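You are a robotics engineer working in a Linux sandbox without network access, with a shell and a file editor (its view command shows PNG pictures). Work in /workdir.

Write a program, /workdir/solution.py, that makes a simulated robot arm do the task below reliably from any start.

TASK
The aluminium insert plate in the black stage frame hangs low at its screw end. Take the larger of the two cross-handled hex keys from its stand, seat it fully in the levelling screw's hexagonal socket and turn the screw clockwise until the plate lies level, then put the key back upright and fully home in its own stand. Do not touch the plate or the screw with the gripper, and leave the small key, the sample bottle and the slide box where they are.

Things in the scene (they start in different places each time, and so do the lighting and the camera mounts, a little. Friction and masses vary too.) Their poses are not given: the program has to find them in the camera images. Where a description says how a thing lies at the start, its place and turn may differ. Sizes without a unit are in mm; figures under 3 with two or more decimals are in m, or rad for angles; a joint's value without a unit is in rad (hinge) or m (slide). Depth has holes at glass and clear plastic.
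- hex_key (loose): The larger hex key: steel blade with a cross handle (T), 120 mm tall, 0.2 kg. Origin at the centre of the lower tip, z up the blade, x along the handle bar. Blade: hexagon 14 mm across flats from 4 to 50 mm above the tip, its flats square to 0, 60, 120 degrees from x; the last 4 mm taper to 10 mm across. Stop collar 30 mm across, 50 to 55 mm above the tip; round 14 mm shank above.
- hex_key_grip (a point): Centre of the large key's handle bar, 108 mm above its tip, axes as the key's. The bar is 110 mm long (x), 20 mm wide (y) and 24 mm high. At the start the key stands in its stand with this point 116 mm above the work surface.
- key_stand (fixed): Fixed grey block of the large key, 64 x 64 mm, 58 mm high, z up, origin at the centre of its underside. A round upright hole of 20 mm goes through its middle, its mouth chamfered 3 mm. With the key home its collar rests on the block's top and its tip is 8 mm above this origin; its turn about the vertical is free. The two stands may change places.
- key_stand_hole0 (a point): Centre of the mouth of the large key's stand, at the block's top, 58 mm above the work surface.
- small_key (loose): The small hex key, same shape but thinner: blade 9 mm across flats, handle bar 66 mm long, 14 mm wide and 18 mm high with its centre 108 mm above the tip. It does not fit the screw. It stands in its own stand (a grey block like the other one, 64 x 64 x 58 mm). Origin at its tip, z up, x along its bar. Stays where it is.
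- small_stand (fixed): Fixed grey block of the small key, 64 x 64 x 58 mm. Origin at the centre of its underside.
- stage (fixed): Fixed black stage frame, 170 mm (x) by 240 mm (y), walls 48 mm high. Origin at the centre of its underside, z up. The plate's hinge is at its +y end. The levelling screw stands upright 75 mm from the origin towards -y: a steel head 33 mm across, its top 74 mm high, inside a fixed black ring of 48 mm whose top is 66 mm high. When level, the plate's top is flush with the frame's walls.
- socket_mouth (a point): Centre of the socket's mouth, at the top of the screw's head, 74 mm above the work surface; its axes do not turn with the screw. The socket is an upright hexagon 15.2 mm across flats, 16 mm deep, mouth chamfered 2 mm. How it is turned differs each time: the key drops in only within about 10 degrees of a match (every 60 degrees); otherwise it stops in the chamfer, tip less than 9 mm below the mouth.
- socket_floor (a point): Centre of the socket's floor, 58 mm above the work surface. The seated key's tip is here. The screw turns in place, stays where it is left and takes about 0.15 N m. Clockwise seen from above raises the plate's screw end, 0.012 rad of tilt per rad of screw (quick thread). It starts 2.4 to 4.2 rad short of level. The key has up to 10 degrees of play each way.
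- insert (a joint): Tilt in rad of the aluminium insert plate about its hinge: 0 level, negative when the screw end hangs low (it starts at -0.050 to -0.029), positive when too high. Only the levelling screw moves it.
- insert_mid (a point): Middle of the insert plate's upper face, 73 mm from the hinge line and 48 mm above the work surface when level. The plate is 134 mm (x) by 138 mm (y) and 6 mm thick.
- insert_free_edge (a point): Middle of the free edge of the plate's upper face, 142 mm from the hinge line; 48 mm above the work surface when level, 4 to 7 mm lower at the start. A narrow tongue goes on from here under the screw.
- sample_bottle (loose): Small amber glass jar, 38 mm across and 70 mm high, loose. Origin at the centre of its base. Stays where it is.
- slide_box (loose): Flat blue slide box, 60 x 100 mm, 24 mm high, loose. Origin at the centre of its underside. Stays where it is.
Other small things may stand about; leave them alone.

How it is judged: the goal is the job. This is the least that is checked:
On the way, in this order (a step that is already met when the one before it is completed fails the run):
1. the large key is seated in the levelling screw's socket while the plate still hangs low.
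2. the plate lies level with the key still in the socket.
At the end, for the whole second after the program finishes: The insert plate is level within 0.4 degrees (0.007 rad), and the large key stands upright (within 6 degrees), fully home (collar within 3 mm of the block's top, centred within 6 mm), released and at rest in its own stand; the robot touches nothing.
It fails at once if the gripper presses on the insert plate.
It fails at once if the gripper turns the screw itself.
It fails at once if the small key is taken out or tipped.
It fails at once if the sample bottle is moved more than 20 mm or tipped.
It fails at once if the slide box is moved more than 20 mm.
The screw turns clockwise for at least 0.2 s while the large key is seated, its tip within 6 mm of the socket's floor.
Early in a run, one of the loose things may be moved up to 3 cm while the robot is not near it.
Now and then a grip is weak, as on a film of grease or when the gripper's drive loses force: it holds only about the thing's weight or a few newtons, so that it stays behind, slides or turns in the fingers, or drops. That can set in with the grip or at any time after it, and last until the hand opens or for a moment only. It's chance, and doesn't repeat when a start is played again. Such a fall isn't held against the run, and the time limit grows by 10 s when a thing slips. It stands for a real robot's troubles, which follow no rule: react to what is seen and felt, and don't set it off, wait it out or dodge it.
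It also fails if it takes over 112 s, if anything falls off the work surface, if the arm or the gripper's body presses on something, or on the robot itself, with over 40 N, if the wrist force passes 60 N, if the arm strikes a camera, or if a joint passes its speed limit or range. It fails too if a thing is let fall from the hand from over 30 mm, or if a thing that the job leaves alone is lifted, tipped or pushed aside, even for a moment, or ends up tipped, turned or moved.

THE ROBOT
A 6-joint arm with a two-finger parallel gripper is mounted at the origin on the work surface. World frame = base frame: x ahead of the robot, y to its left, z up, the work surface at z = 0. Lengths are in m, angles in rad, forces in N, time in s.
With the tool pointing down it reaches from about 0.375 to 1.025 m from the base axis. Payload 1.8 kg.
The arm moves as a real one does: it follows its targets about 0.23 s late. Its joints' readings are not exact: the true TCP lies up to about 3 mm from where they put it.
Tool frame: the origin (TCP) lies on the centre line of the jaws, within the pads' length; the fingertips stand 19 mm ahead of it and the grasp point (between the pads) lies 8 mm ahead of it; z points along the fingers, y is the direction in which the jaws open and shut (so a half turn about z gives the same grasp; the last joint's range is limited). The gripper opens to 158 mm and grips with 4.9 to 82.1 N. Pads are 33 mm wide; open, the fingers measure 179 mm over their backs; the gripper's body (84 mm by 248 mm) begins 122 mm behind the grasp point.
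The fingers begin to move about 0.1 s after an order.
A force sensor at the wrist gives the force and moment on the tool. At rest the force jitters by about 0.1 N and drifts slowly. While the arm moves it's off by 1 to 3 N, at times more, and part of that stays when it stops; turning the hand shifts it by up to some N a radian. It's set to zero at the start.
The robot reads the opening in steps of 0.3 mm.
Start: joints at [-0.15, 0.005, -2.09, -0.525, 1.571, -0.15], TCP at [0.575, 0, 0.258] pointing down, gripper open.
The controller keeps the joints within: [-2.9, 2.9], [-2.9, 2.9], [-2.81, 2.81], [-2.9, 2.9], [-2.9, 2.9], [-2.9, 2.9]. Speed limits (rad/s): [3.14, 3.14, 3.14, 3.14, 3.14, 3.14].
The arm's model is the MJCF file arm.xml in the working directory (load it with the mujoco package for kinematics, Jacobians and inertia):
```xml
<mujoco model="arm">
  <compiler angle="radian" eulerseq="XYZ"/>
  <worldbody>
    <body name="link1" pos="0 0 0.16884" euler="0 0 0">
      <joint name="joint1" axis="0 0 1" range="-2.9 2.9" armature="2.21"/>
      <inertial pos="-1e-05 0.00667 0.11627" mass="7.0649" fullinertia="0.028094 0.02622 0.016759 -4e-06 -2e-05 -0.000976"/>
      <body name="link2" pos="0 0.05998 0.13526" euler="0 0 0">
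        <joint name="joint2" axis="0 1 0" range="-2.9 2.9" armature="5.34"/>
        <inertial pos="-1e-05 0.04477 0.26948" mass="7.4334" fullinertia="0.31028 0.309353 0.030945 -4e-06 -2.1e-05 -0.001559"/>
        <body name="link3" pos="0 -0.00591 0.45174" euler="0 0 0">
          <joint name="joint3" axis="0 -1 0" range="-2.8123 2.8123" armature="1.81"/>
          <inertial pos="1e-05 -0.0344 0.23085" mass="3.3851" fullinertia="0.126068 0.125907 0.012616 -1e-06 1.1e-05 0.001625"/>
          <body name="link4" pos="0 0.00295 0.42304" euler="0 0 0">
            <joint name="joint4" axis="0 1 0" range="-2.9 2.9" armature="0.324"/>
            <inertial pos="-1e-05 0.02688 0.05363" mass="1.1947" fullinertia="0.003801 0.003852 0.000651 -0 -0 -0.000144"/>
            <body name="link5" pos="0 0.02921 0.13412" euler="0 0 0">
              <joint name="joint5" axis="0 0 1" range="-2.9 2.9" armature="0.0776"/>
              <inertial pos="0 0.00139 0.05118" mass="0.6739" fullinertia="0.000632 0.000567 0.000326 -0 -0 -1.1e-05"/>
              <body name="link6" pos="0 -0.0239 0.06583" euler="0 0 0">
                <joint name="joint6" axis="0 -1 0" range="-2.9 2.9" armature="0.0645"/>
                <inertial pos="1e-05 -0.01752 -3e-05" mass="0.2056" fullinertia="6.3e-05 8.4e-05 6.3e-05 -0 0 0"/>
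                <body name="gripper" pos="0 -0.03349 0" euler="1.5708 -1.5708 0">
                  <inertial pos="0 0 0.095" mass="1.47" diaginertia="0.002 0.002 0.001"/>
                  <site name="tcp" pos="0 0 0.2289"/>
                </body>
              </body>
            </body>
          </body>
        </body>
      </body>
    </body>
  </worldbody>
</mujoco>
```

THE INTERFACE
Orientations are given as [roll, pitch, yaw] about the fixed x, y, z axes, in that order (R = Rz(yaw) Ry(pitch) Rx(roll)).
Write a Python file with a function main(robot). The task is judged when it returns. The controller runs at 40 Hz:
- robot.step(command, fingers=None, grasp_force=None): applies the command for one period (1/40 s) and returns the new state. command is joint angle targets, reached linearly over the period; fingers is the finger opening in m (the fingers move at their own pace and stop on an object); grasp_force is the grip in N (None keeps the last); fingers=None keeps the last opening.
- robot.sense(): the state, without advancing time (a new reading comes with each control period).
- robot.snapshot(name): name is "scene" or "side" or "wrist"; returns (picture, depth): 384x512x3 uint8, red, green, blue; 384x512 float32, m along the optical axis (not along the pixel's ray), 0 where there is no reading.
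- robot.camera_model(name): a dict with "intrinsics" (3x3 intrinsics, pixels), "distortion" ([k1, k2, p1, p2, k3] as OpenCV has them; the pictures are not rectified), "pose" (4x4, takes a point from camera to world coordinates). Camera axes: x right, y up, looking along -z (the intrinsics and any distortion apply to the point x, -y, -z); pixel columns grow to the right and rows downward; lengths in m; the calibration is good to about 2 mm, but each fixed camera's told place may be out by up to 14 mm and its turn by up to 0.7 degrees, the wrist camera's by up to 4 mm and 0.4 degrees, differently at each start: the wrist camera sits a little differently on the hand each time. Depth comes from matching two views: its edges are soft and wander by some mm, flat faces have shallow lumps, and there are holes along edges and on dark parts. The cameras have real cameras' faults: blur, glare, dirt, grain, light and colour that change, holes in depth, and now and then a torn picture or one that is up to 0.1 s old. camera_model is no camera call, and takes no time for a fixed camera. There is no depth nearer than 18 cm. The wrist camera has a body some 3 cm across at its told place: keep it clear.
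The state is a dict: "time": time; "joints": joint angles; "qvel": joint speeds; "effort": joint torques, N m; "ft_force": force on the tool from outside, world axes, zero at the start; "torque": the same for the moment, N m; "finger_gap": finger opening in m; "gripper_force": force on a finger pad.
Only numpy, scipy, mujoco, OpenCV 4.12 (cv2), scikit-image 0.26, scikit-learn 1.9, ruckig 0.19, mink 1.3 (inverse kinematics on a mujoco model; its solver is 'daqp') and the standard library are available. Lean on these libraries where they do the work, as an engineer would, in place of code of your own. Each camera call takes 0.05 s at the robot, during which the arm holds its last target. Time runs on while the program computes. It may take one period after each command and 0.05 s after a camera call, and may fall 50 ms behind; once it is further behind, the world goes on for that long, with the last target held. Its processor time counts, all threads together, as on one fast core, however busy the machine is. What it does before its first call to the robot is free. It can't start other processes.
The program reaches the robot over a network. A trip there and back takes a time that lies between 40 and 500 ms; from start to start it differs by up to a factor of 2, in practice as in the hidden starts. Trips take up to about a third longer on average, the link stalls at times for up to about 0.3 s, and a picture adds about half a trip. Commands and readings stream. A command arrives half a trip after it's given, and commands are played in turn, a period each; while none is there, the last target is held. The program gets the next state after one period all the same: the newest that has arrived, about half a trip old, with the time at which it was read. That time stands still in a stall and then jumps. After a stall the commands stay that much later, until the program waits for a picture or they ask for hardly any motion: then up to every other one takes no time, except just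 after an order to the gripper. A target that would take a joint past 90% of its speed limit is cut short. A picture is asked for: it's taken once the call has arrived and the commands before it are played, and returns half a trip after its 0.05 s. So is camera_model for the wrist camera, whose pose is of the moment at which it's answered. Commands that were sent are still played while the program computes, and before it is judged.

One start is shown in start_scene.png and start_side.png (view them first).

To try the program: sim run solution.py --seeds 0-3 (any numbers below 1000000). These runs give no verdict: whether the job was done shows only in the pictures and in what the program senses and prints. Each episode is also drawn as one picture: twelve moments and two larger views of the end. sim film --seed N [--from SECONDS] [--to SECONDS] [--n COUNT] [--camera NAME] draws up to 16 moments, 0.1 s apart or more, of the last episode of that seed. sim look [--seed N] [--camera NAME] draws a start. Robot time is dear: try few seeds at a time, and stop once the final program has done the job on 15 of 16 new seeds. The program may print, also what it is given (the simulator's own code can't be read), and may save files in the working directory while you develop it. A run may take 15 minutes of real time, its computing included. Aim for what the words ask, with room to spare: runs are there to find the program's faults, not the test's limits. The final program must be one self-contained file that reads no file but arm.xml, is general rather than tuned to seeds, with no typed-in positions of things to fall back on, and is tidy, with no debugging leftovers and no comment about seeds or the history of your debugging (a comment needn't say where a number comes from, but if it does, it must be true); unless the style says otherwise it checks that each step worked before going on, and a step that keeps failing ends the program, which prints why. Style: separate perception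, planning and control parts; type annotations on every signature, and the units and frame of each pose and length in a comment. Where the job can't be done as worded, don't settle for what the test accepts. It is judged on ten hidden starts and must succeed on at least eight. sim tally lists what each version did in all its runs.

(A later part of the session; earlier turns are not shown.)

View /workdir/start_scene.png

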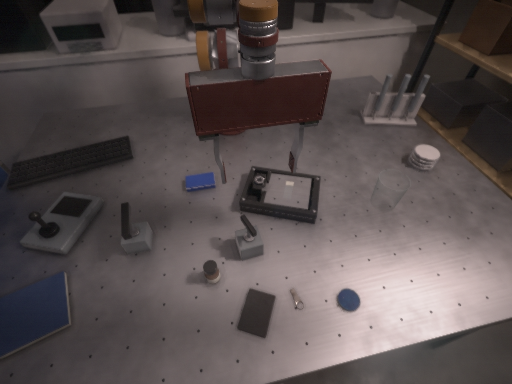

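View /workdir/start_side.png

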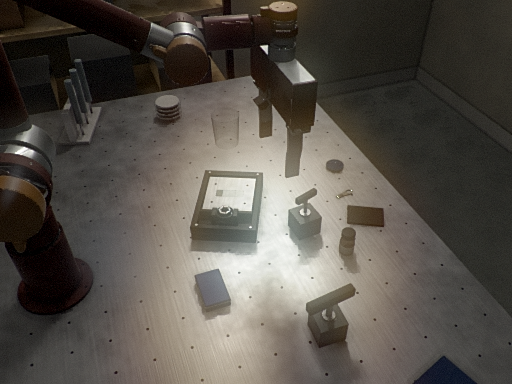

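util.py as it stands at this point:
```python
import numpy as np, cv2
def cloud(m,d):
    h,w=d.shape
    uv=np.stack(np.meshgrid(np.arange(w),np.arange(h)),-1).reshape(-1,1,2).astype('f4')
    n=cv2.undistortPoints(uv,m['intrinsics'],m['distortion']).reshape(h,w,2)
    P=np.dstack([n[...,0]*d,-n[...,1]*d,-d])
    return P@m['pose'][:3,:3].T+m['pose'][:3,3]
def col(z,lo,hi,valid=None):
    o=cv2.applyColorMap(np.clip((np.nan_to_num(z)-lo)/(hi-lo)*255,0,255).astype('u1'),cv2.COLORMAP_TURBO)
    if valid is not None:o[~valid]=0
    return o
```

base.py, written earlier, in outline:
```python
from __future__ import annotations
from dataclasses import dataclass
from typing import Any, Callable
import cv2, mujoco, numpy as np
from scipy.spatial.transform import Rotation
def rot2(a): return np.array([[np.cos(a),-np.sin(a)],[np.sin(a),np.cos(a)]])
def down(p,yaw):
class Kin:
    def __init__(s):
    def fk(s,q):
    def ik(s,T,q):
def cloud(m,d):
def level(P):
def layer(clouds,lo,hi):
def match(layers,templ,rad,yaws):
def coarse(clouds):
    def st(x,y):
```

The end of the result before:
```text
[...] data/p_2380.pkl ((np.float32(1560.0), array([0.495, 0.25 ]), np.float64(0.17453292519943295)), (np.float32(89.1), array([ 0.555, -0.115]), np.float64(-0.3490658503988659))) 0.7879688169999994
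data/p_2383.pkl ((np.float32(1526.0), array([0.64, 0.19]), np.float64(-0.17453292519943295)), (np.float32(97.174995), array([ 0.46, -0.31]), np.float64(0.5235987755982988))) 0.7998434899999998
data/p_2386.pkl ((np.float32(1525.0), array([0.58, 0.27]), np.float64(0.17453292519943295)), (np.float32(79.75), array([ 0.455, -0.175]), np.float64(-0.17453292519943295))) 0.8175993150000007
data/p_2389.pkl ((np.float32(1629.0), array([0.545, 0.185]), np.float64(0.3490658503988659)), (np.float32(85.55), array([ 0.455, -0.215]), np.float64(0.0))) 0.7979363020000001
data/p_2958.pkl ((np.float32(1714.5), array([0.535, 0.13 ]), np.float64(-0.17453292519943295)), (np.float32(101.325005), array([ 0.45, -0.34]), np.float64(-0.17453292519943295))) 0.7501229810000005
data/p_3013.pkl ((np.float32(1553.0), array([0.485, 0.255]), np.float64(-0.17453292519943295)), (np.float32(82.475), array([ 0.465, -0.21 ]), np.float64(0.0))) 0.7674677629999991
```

```bash
cd /workdir; sim run probe3.py --seeds 0,5,4 2>&1 | tail -20 || true; ls data/v*; python -c "
from util import *
import pickle,glob
for k,f in enumerate(sorted(glob.glob('data/v*'))):
    V=pickle.load(open(f,'rb'))['views'];V=[V[i] for i in (0,1,3,5,6,7)]
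    a=[v['im'][...,::-1] for v in V]
    b=[col(cloud(v['m'],v['d'])[...,2],*((.038,.054) if v['tag']=='s' else (.05,.135)),v['d']>0) for v in V]
    cv2.imwrite(f'd{k}.png',np.vstack([np.hstack(a[:3]),np.hstack(b[:3]),np.hstack(a[3:]),np.hstack(b[3:])]))
"
```

```text
seed 0: ran (25.26 s, 0.74 s of it while the program computed)
  peaks (forces smoothed over 0.04 s; joint_speed as a share of its limit): {'wrist_N': 2.15, 'joint_speed': 0.83}
  printed:
    (np.float32(1703.0), array([0.565, 0.105]), np.float64(-0.3490658503988659)) (np.float32(91.8), array([ 0.52 , -0.315]), np.float64(0.3490658503988659))
    data/v_4017.pkl
seed 5: ran (28.56 s, 0.71 s of it while the program computed)
  peaks (forces smoothed over 0.04 s; joint_speed as a share of its limit): {'wrist_N': 2.23, 'joint_speed': 0.83}
  printed:
    (np.float32(1648.0), array([0.565, 0.25 ]), np.float64(-0.17453292519943295)) (np.float32(87.475), array([ 0.405, -0.18 ]), np.float64(-0.3490658503988659))
    data/v_4019.pkl
seed 4: ran (27.79 s, 0.73 s of it while the program computed)
  peaks (forces smoothed over 0.04 s; joint_speed as a share of its limit): {'wrist_N': 2.18, 'joint_speed': 0.83}
  printed:
    (np.float32(1596.5), array([0.625, 0.155]), np.float64(-0.3490658503988659)) (np.float32(91.225), array([ 0.49 , -0.175]), np.float64(0.17453292519943295))
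    data/v_4021.pkl
seed 0 drawn, picture: /workdir/pics/film_16_0.png
seed 4 drawn, picture: /workdir/pics/film_16_4.png
seed 5 drawn, picture: /workdir/pics/film_16_5.png
3 run
data/v_4017.pkl
data/v_4019.pkl
data/v_4021.pkl
```

View /workdir/d0.png

View /workdir/d1.png

View /workdir/d2.png

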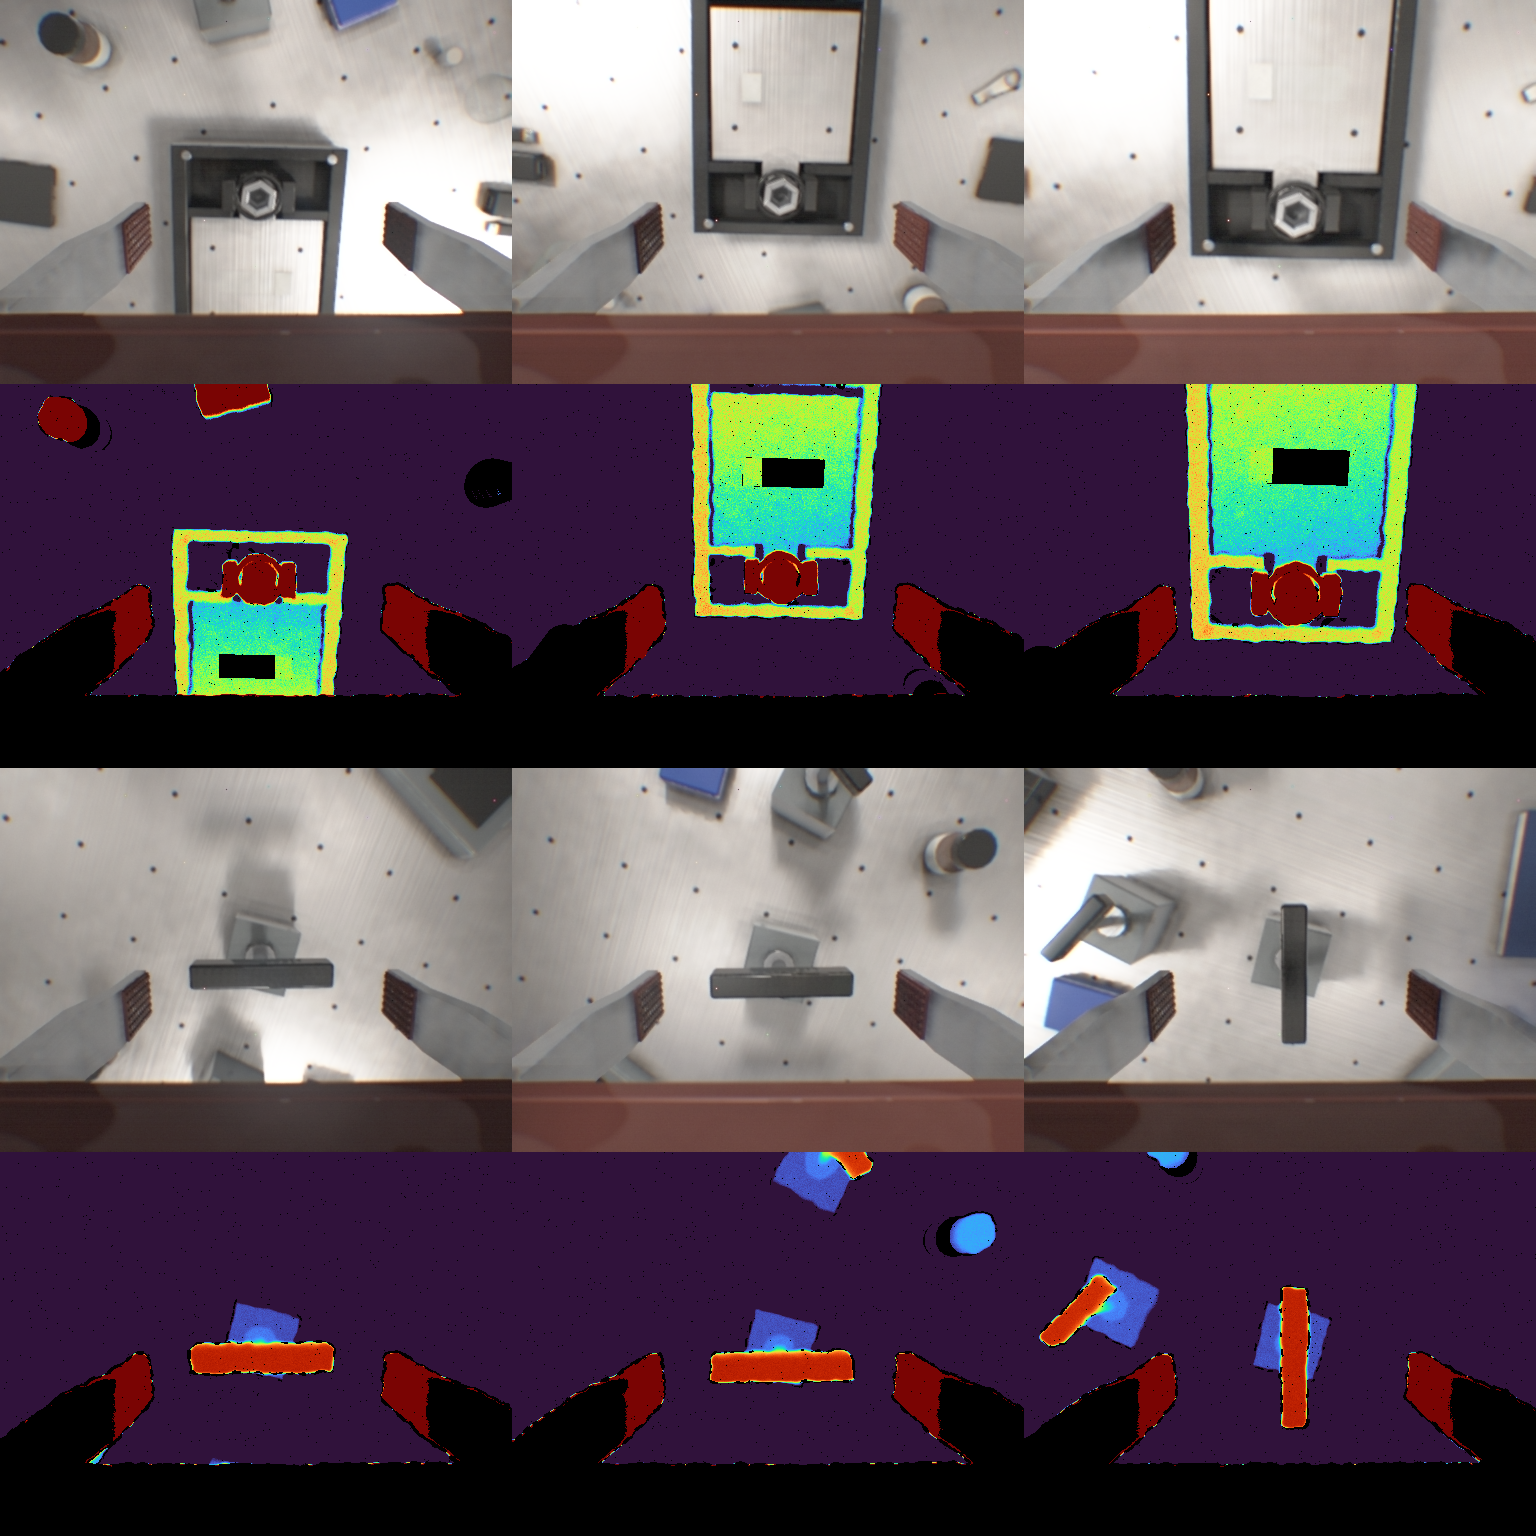

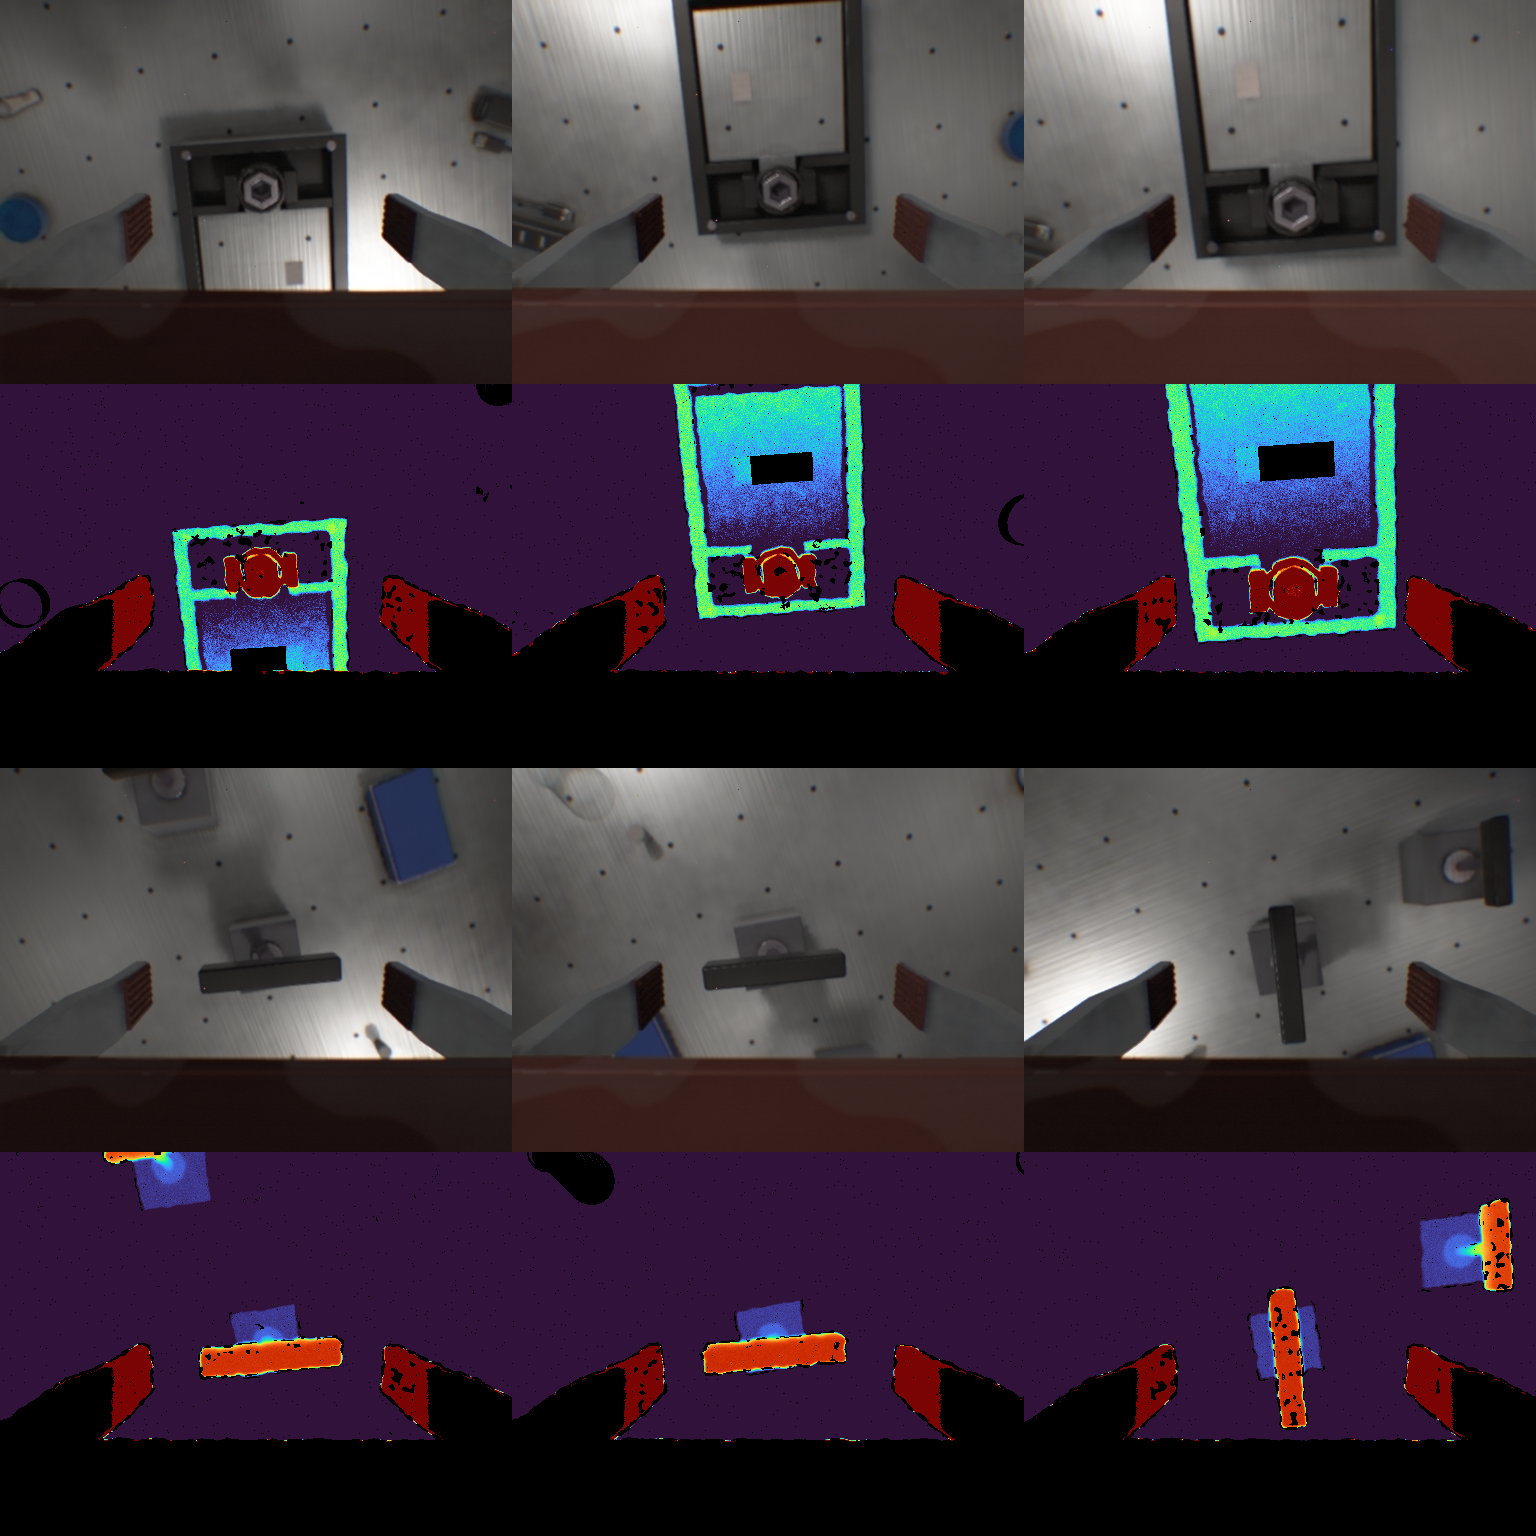

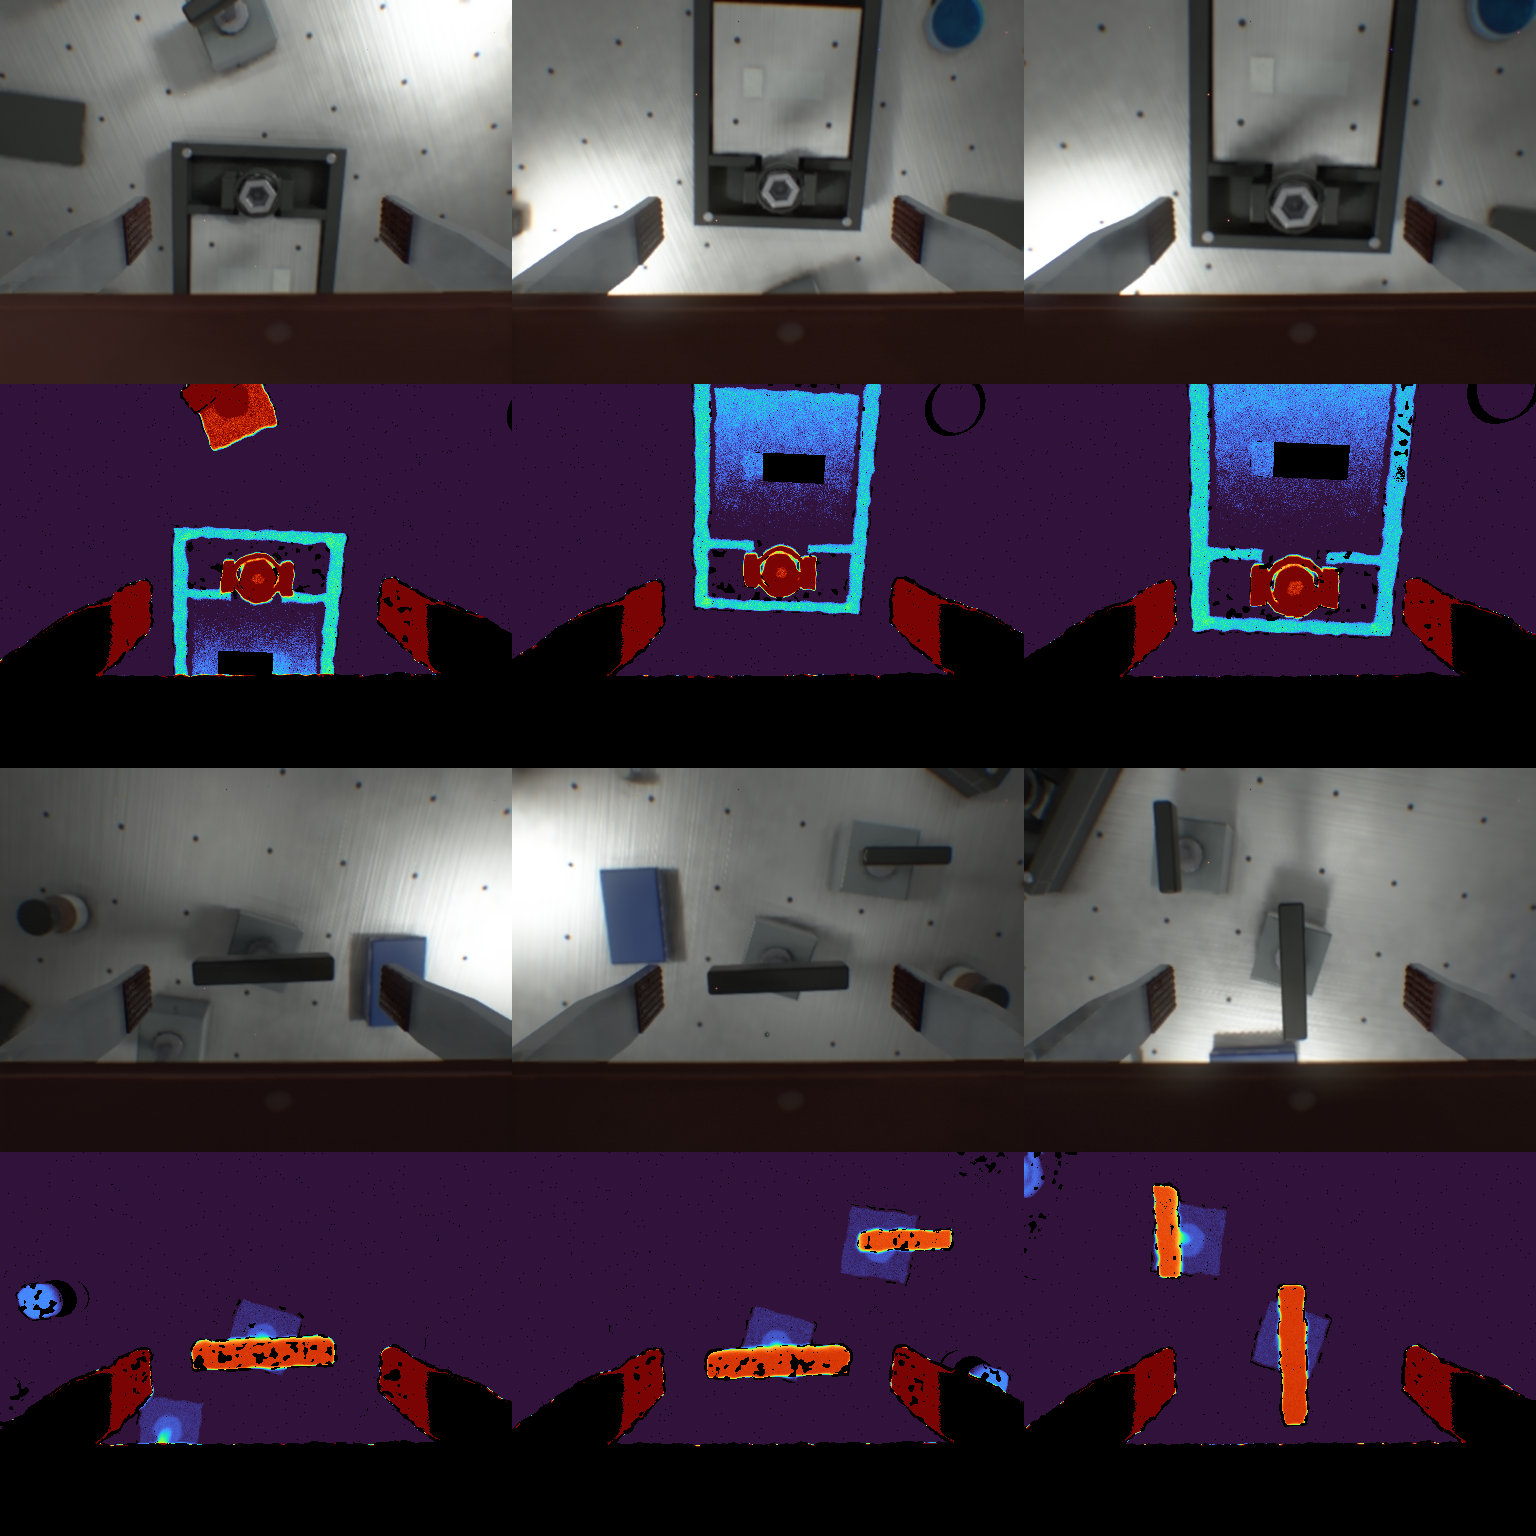

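```bash
cd /workdir; cat > t3.py <<'E'
from base import *
from util import col
import pickle,glob
np.set_printoptions(precision=4,suppress=True,linewidth=200)
K=Kin()
def lev(v):
    P=cloud(v['m'],v['d']);Q=P[(v['d']>0)&(abs(P[...,2])<.015)][::5]
    A=np.c_[Q[:,:2],np.ones(len(Q))];c=np.array([0,0,np.median(Q[:,2])])
    for t in (.008,.004,.002,.002):
        k=abs(Q[:,2]-A@c)<t;c=np.linalg.lstsq(A[k],Q[k,2],rcond=None)[0]
    S=np.eye(4);S[2,[0,1,3]]-=c;m=dict(v['m']);m['pose']=S@m['pose'];return m,c
def proj(m,P):
    T=np.linalg.inv(m['pose']);C=(P.reshape(-1,3)@T[:3,:3].T+T[:3,3])*[1,-1,-1]
    return cv2.projectPoints(C,np.zeros(3),np.zeros(3),m['intrinsics'],m['distortion'])[0].reshape(*P.shape[:-1],2).astype('f4')
rows=[];big=[]
for f in sorted(glob.glob('data/v*')):
    o=pickle.load(open(f,'rb'));r=[]
    for v in o['views']:
        m,c=lev(v);P=cloud(m,v['d']);P=P[v['d']>0]
        print(v['tag'],c,(np.linalg.inv(K.fk(v['q2']))@v['m']['pose'])[:3,3],K.fk(v['q2'])[:3,3]-K.fk(v['qc'])[:3,3],end=' ')
        if v['tag']=='k':
            Q=P[(abs(P[:,2]-.128)<.004)&(np.linalg.norm(P[:,:2]-o['ky'][1],axis=1)<.06)];print(np.median(Q[:,2]));continue
        s=o['st'][1]+rot2(o['st'][2])@[0,-.075]
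        Q=P[(abs(P[:,2]-.074)<.004)&(np.linalg.norm(P[:,:2]-s,axis=1)<.04)];s=Q[:,:2].mean(0);print(s,np.median(Q[:,2]))
        g=np.linspace(-.03,.03,300);X,Y=np.meshgrid(g,-g);uv=proj(m,np.dstack([X+s[0],Y+s[1],X*0+.074]))
        im=cv2.remap(v['im'][...,::-1],uv,None,cv2.INTER_CUBIC);r.append(cv2.normalize(im,None,0,255,cv2.NORM_MINMAX))
        if len(r)==2:
            X,Y=np.meshgrid(np.arange(-.1,.1,.0004),np.arange(.21,-.06,-.0004));W=np.dstack([X,Y])@rot2(o['st'][2]).T+s
            uv=proj(m,np.dstack([W,X*0+.048]));Z=cv2.remap(cloud(m,v['d'])[...,2].astype('f4'),uv,None,cv2.INTER_NEAREST);big.append(col(Z,.04,.05))
    rows.append(np.hstack(r))
cv2.imwrite('m.png',np.vstack(rows+[np.hstack(big)[:,:1500]]))
E
python t3.py
```

View /workdir/m.png

```text
s [ 0.0021  0.0007 -0.0018] [ 0.0699 -0.0059 -0.2095] [-0.      0.0001  0.    ] [0.5428 0.0363] 0.07330391927520266
s [-0.0081 -0.0002  0.004 ] [ 0.0699 -0.0059 -0.2095] [-0.      0.0001 -0.    ] [0.5442 0.0297] 0.07336506035341639
s [-0.0081 -0.0002  0.004 ] [ 0.0699 -0.0059 -0.2095] [-0.      0.0001 -0.    ] [0.544  0.0303] 0.07342644570491424
s [-0.0085 -0.0003  0.0041] [ 0.0699 -0.0059 -0.2095] [0.     0.0001 0.    ] [0.5443 0.0307] 0.07350714523447222
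s [ 0.0024  0.0006 -0.0016] [ 0.0699 -0.0059 -0.2095] [-0.      0.0001 -0.    ] [0.5437 0.0368] 0.07349402883777126
k [0.0018 0.0053 0.0002] [ 0.0699 -0.0059 -0.2095] [-0.  0. -0.] 0.12800979689415498
k [-0.0061 -0.0017  0.0021] [ 0.0699 -0.0059 -0.2095] [-0.  0. -0.] 0.128013781019922
k [-0.0059  0.0055  0.0042] [ 0.0699 -0.0059 -0.2095] [ 0.  0. -0.] 0.1281021835026287
s [-0.004   0.0002 -0.0016] [ 0.0699 -0.0059 -0.2095] [0. 0. 0.] [0.5528 0.1727] 0.07333576577557288
s [-0.0021 -0.0014 -0.0021] [ 0.0699 -0.0059 -0.2095] [0.     0.0001 0.    ] [0.5578 0.177 ] 0.07341814543639294
s [-0.0027 -0.0014 -0.0021] [ 0.0699 -0.0059 -0.2095] [-0.0004 -0.     -0.0004] [0.5571 0.1771] 0.07342522558984121
s [-0.0026 -0.0015 -0.002 ] [ 0.0699 -0.0059 -0.2095] [0.     0.0001 0.    ] [0.5572 0.1771] 0.07362374660341527
s [-0.0037  0.0003 -0.0013] [ 0.0699 -0.0059 -0.2095] [-0.  0. -0.] [0.5525 0.1729] 0.07365705743318618
k [-0.0038  0.0028 -0.0017] [ 0.0699 -0.0059 -0.2095] [-0.0001  0.     -0.0001] 0.12813024853327723
k [-0.0016  0.0007 -0.0023] [ 0.0699 -0.0059 -0.2095] [-0.0001  0.0001 -0.0001] 0.12818185600871648
k [-0.0033  0.0007 -0.0016] [ 0.0699 -0.0059 -0.2095] [-0.0001  0.0001 -0.0001] 0.12823715360142057
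s [-0.0011  0.0026 -0.0047] [ 0.0699 -0.0059 -0.2095] [-0.  0. -0.] [0.6036 0.0851] 0.07350577476040887
s [-0.0043 -0.0027 -0.0024] [ 0.0699 -0.0059 -0.2095] [-0.      0.0001 -0.    ] [0.6055 0.0854] 0.07357264679183032
s [-0.0043 -0.0026 -0.0024] [ 0.0699 -0.0059 -0.2095] [-0.      0.0001 -0.    ] [0.6062 0.0855] 0.07352643794248725
s [-0.005  -0.0028 -0.0021] [ 0.0699 -0.0059 -0.2095] [0.     0.0001 0.    ] [0.6059 0.0854] 0.07362893690535732
s [-0.0014  0.0026 -0.0044] [ 0.0699 -0.0059 -0.2095] [-0.  0. -0.] [0.6036 0.0847] 0.0736785003912484
k [-0.0024  0.0044 -0.003 ] [ 0.0699 -0.0059 -0.2095] [ 0.0002 -0.0001  0.0008] 0.12827655368150404
k [-0.0025 -0.0015 -0.0041] [ 0.0699 -0.0059 -0.2095] [ 0.  0. -0.] 0.12824529930824402
k [-0.0055  0.0013 -0.0021] [ 0.0699 -0.0059 -0.2095] [ 0. -0. -0.] 0.1283271206138939
```

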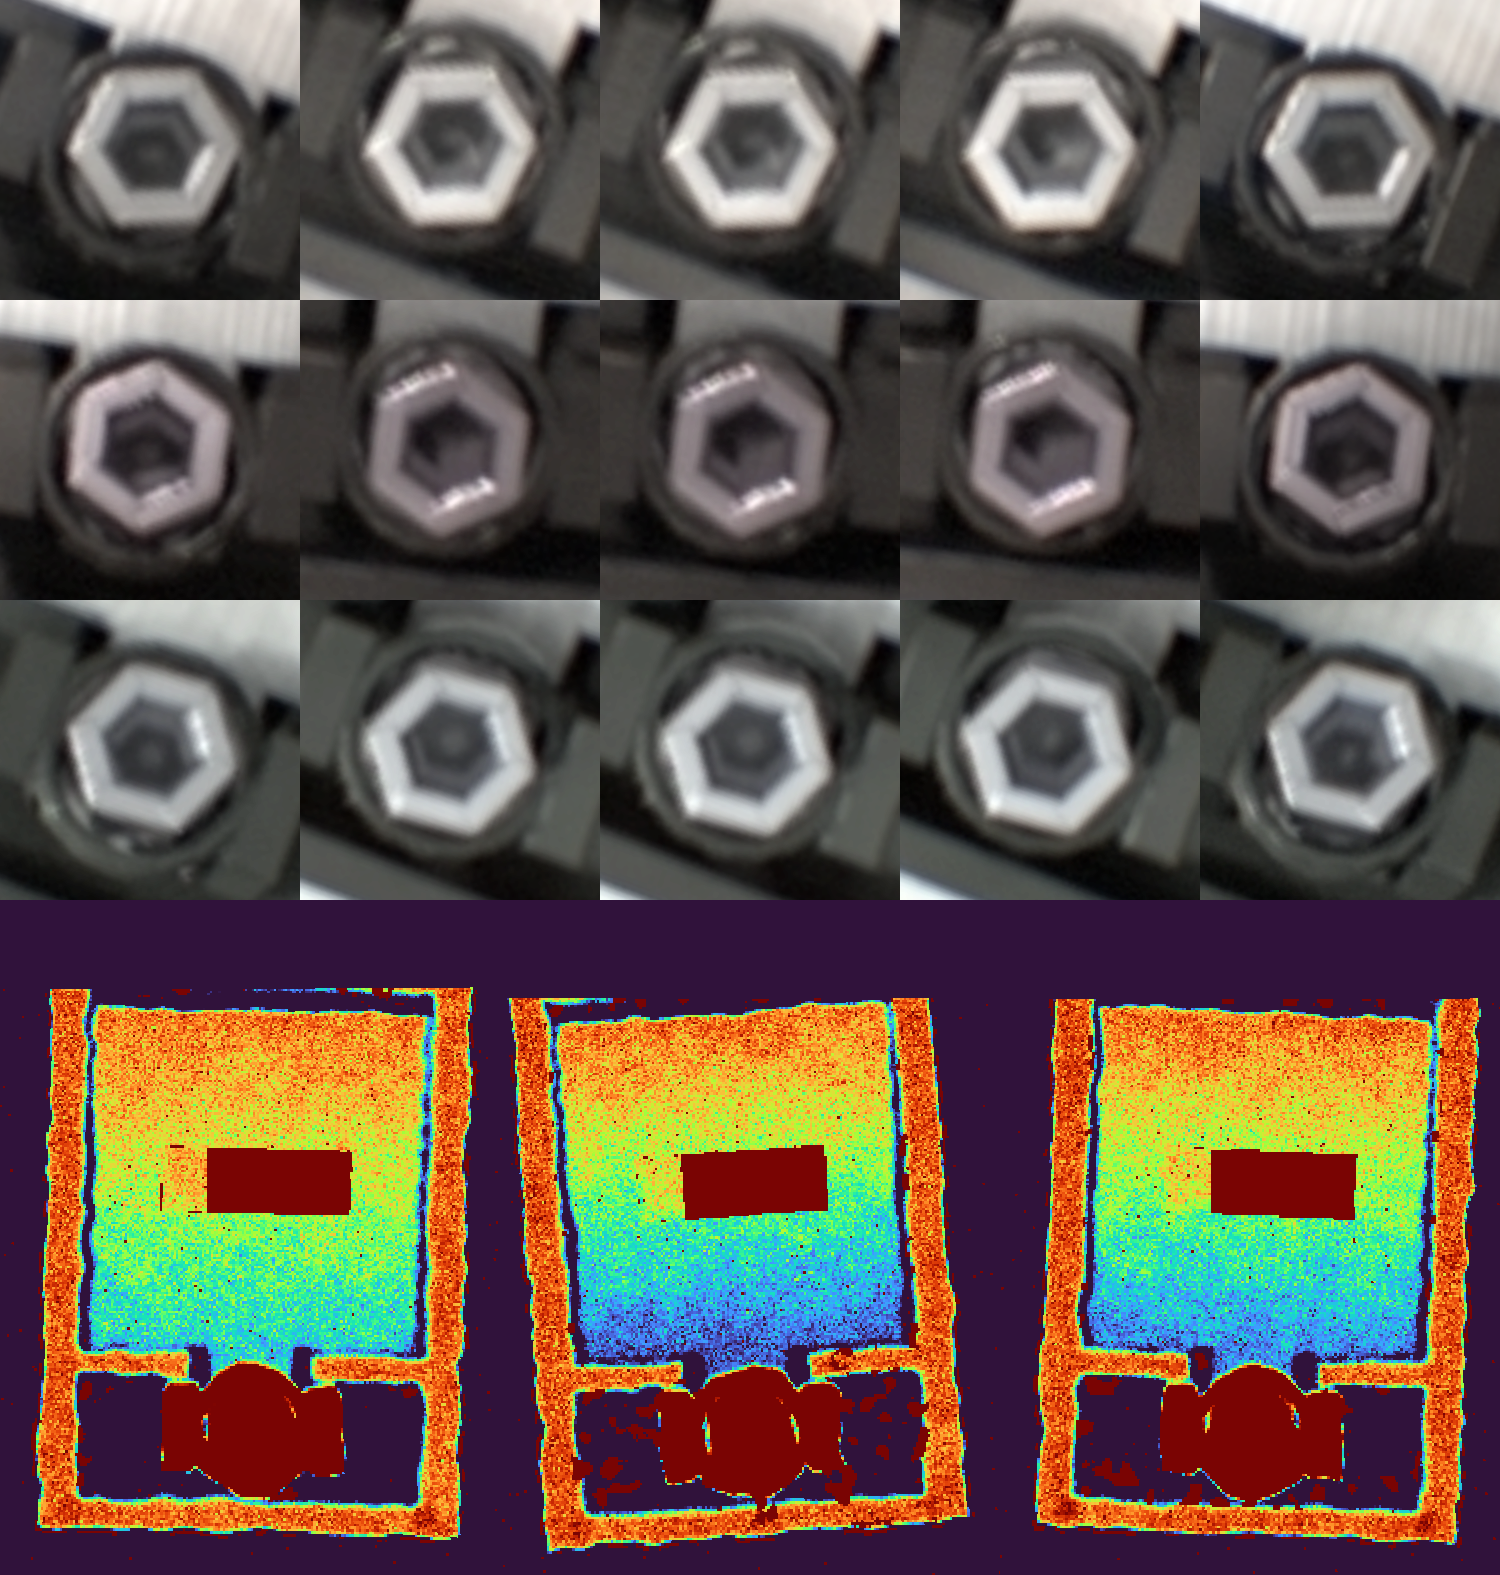

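```bash
cd /workdir; cat > t4.py <<'E'
exec(open('t3.py').read().split('rows=[]')[0])
for f in sorted(glob.glob('data/v*')):
    o=pickle.load(open(f,'rb'))
    for v in o['views'][:5]:
        m,c=lev(v);P=cloud(m,v['d']);P=P[v['d']>0]
        s=o['st'][1]+rot2(o['st'][2])@[0,-.075]
        Q=P[(abs(P[:,2]-.074)<.004)&(np.linalg.norm(P[:,:2]-s,axis=1)<.04)];s=Q[:,:2].mean(0)
        Q=P[::3];Q=Q[(np.linalg.norm(Q[:,:2]-s,axis=1)<.23)&(Q[:,2]<.06)];w=np.where(Q[:,2]>.03,1,-1)
        A=o['st'][2]+np.radians(np.arange(-15,15,.25));sc=[]
        for a in A:
            L=(Q[:,:2]-s)@rot2(a);sc.append(w[(abs(L[:,0])<.085)&(abs(L[:,1]-.075)<.12)].sum())
        a=A[np.argmax(sc)];L=(P[:,:2]-s)@rot2(a);z=P[:,2]
        k=(abs(L[:,0])<.058)&(L[:,1]>.04)&(L[:,1]<.16)&~((abs(L[:,0])<.047)&(abs(L[:,1]-.1)<.02))&(abs(z-.045)<.008)
        c=np.linalg.lstsq(np.c_[L[k,0],L[k,1]-.172,np.ones(k.sum())],z[k],rcond=None)[0]
        k2=(abs(abs(L[:,0])-.078)<.003)&(L[:,1]>0)&(L[:,1]<.16)&(abs(z-.048)<.004)
        c2=np.linalg.lstsq(np.c_[L[k2,0],L[k2,1]-.08,np.ones(k2.sum())],z[k2],rcond=None)[0]
        r=.172-L[k,1]
        print(np.degrees(a).round(1),k.sum(),np.round(c,5),'h-tilt',(r@(z[k]-.048)/(r@r)).round(4),'wall',np.round(c2,5))
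    print([ (y,np.median(z[(abs(abs(L[:,0])-.055)<.004)&(abs(L[:,1]-y/1000)<.001)]).round(4).item()) for y in range(14,44,2)])
E
python t4.py 2>/dev/null
```

```text
-22.2 5926 [-0.0016  0.0388  0.0483] h-tilt -0.0358 wall [-0.0016  0.0011  0.0482]
-21.5 12033 [-0.0002  0.0363  0.0481] h-tilt -0.0354 wall [-0.0004 -0.0006  0.0482]
-21.5 12033 [-0.0003  0.0362  0.0481] h-tilt -0.0354 wall [-0.0013 -0.0001  0.0481]
-21.8 17048 [-0.0002  0.0364  0.0481] h-tilt -0.0352 wall [-0.001   0.0002  0.0481]
-21.5 6229 [0.0001 0.0382 0.0483] h-tilt -0.0356 wall [-0.001   0.002   0.0482]
[(14, 0.028), (16, 0.0296), (18, 0.0422), (20, 0.0482), (22, 0.0479), (24, 0.0481), (26, 0.0473), (28, 0.0454), (30, 0.043), (32, 0.0433), (34, 0.0432), (36, 0.0432), (38, 0.0433), (40, 0.0434), (42, 0.0433)]
-6.0 4708 [-0.0009  0.0499  0.0481] h-tilt -0.0487 wall [0.0001 0.0014 0.0483]
-5.5 11866 [0.0001 0.0499 0.0483] h-tilt -0.0468 wall [-0.0002  0.0006  0.0482]
-5.5 11861 [-0.0006  0.0495  0.0482] h-tilt -0.0476 wall [-0.0004  0.0004  0.0482]
-5.7 16149 [-0.0002  0.0506  0.0483] h-tilt -0.0477 wall [-0.0008  0.0002  0.0482]
-6.0 5780 [0.0005 0.0616 0.0496] h-tilt -0.0476 wall [-0.0016  0.0002  0.0481]
[(14, 0.0281), (16, 0.0292), (18, 0.0404), (20, 0.0482), (22, 0.0482), (24, 0.0482), (26, 0.0475), (28, 0.0453), (30, 0.0425), (32, 0.0413), (34, 0.041), (36, 0.0411), (38, 0.0413), (40, 0.0414), (42, 0.0417)]
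-23.0 4638 [-0.0013  0.0501  0.0486] h-tilt -0.0449 wall [-0.0016 -0.0008  0.0482]
-22.8 11772 [-0.0008  0.0454  0.0482] h-tilt -0.0427 wall [-0.0003  0.001   0.0483]
-21.8 11800 [0.0012 0.0452 0.0482] h-tilt -0.0431 wall [-0.0011  0.0003  0.0482]
-22.0 15754 [0.0009 0.0459 0.0483] h-tilt -0.0432 wall [-0.0003  0.0011  0.0483]
-23.2 5700 [-0.0014  0.0587  0.0497] h-tilt -0.0437 wall [-0.001  -0.0009  0.0482]
[(14, 0.0277), (16, 0.0291), (18, 0.0378), (20, 0.0476), (22, 0.0481), (24, 0.048), (26, 0.048), (28, 0.0464), (30, 0.0433), (32, 0.0421), (34, 0.042), (36, 0.0416), (38, 0.0419), (40, 0.0421), (42, 0.0423)]
```

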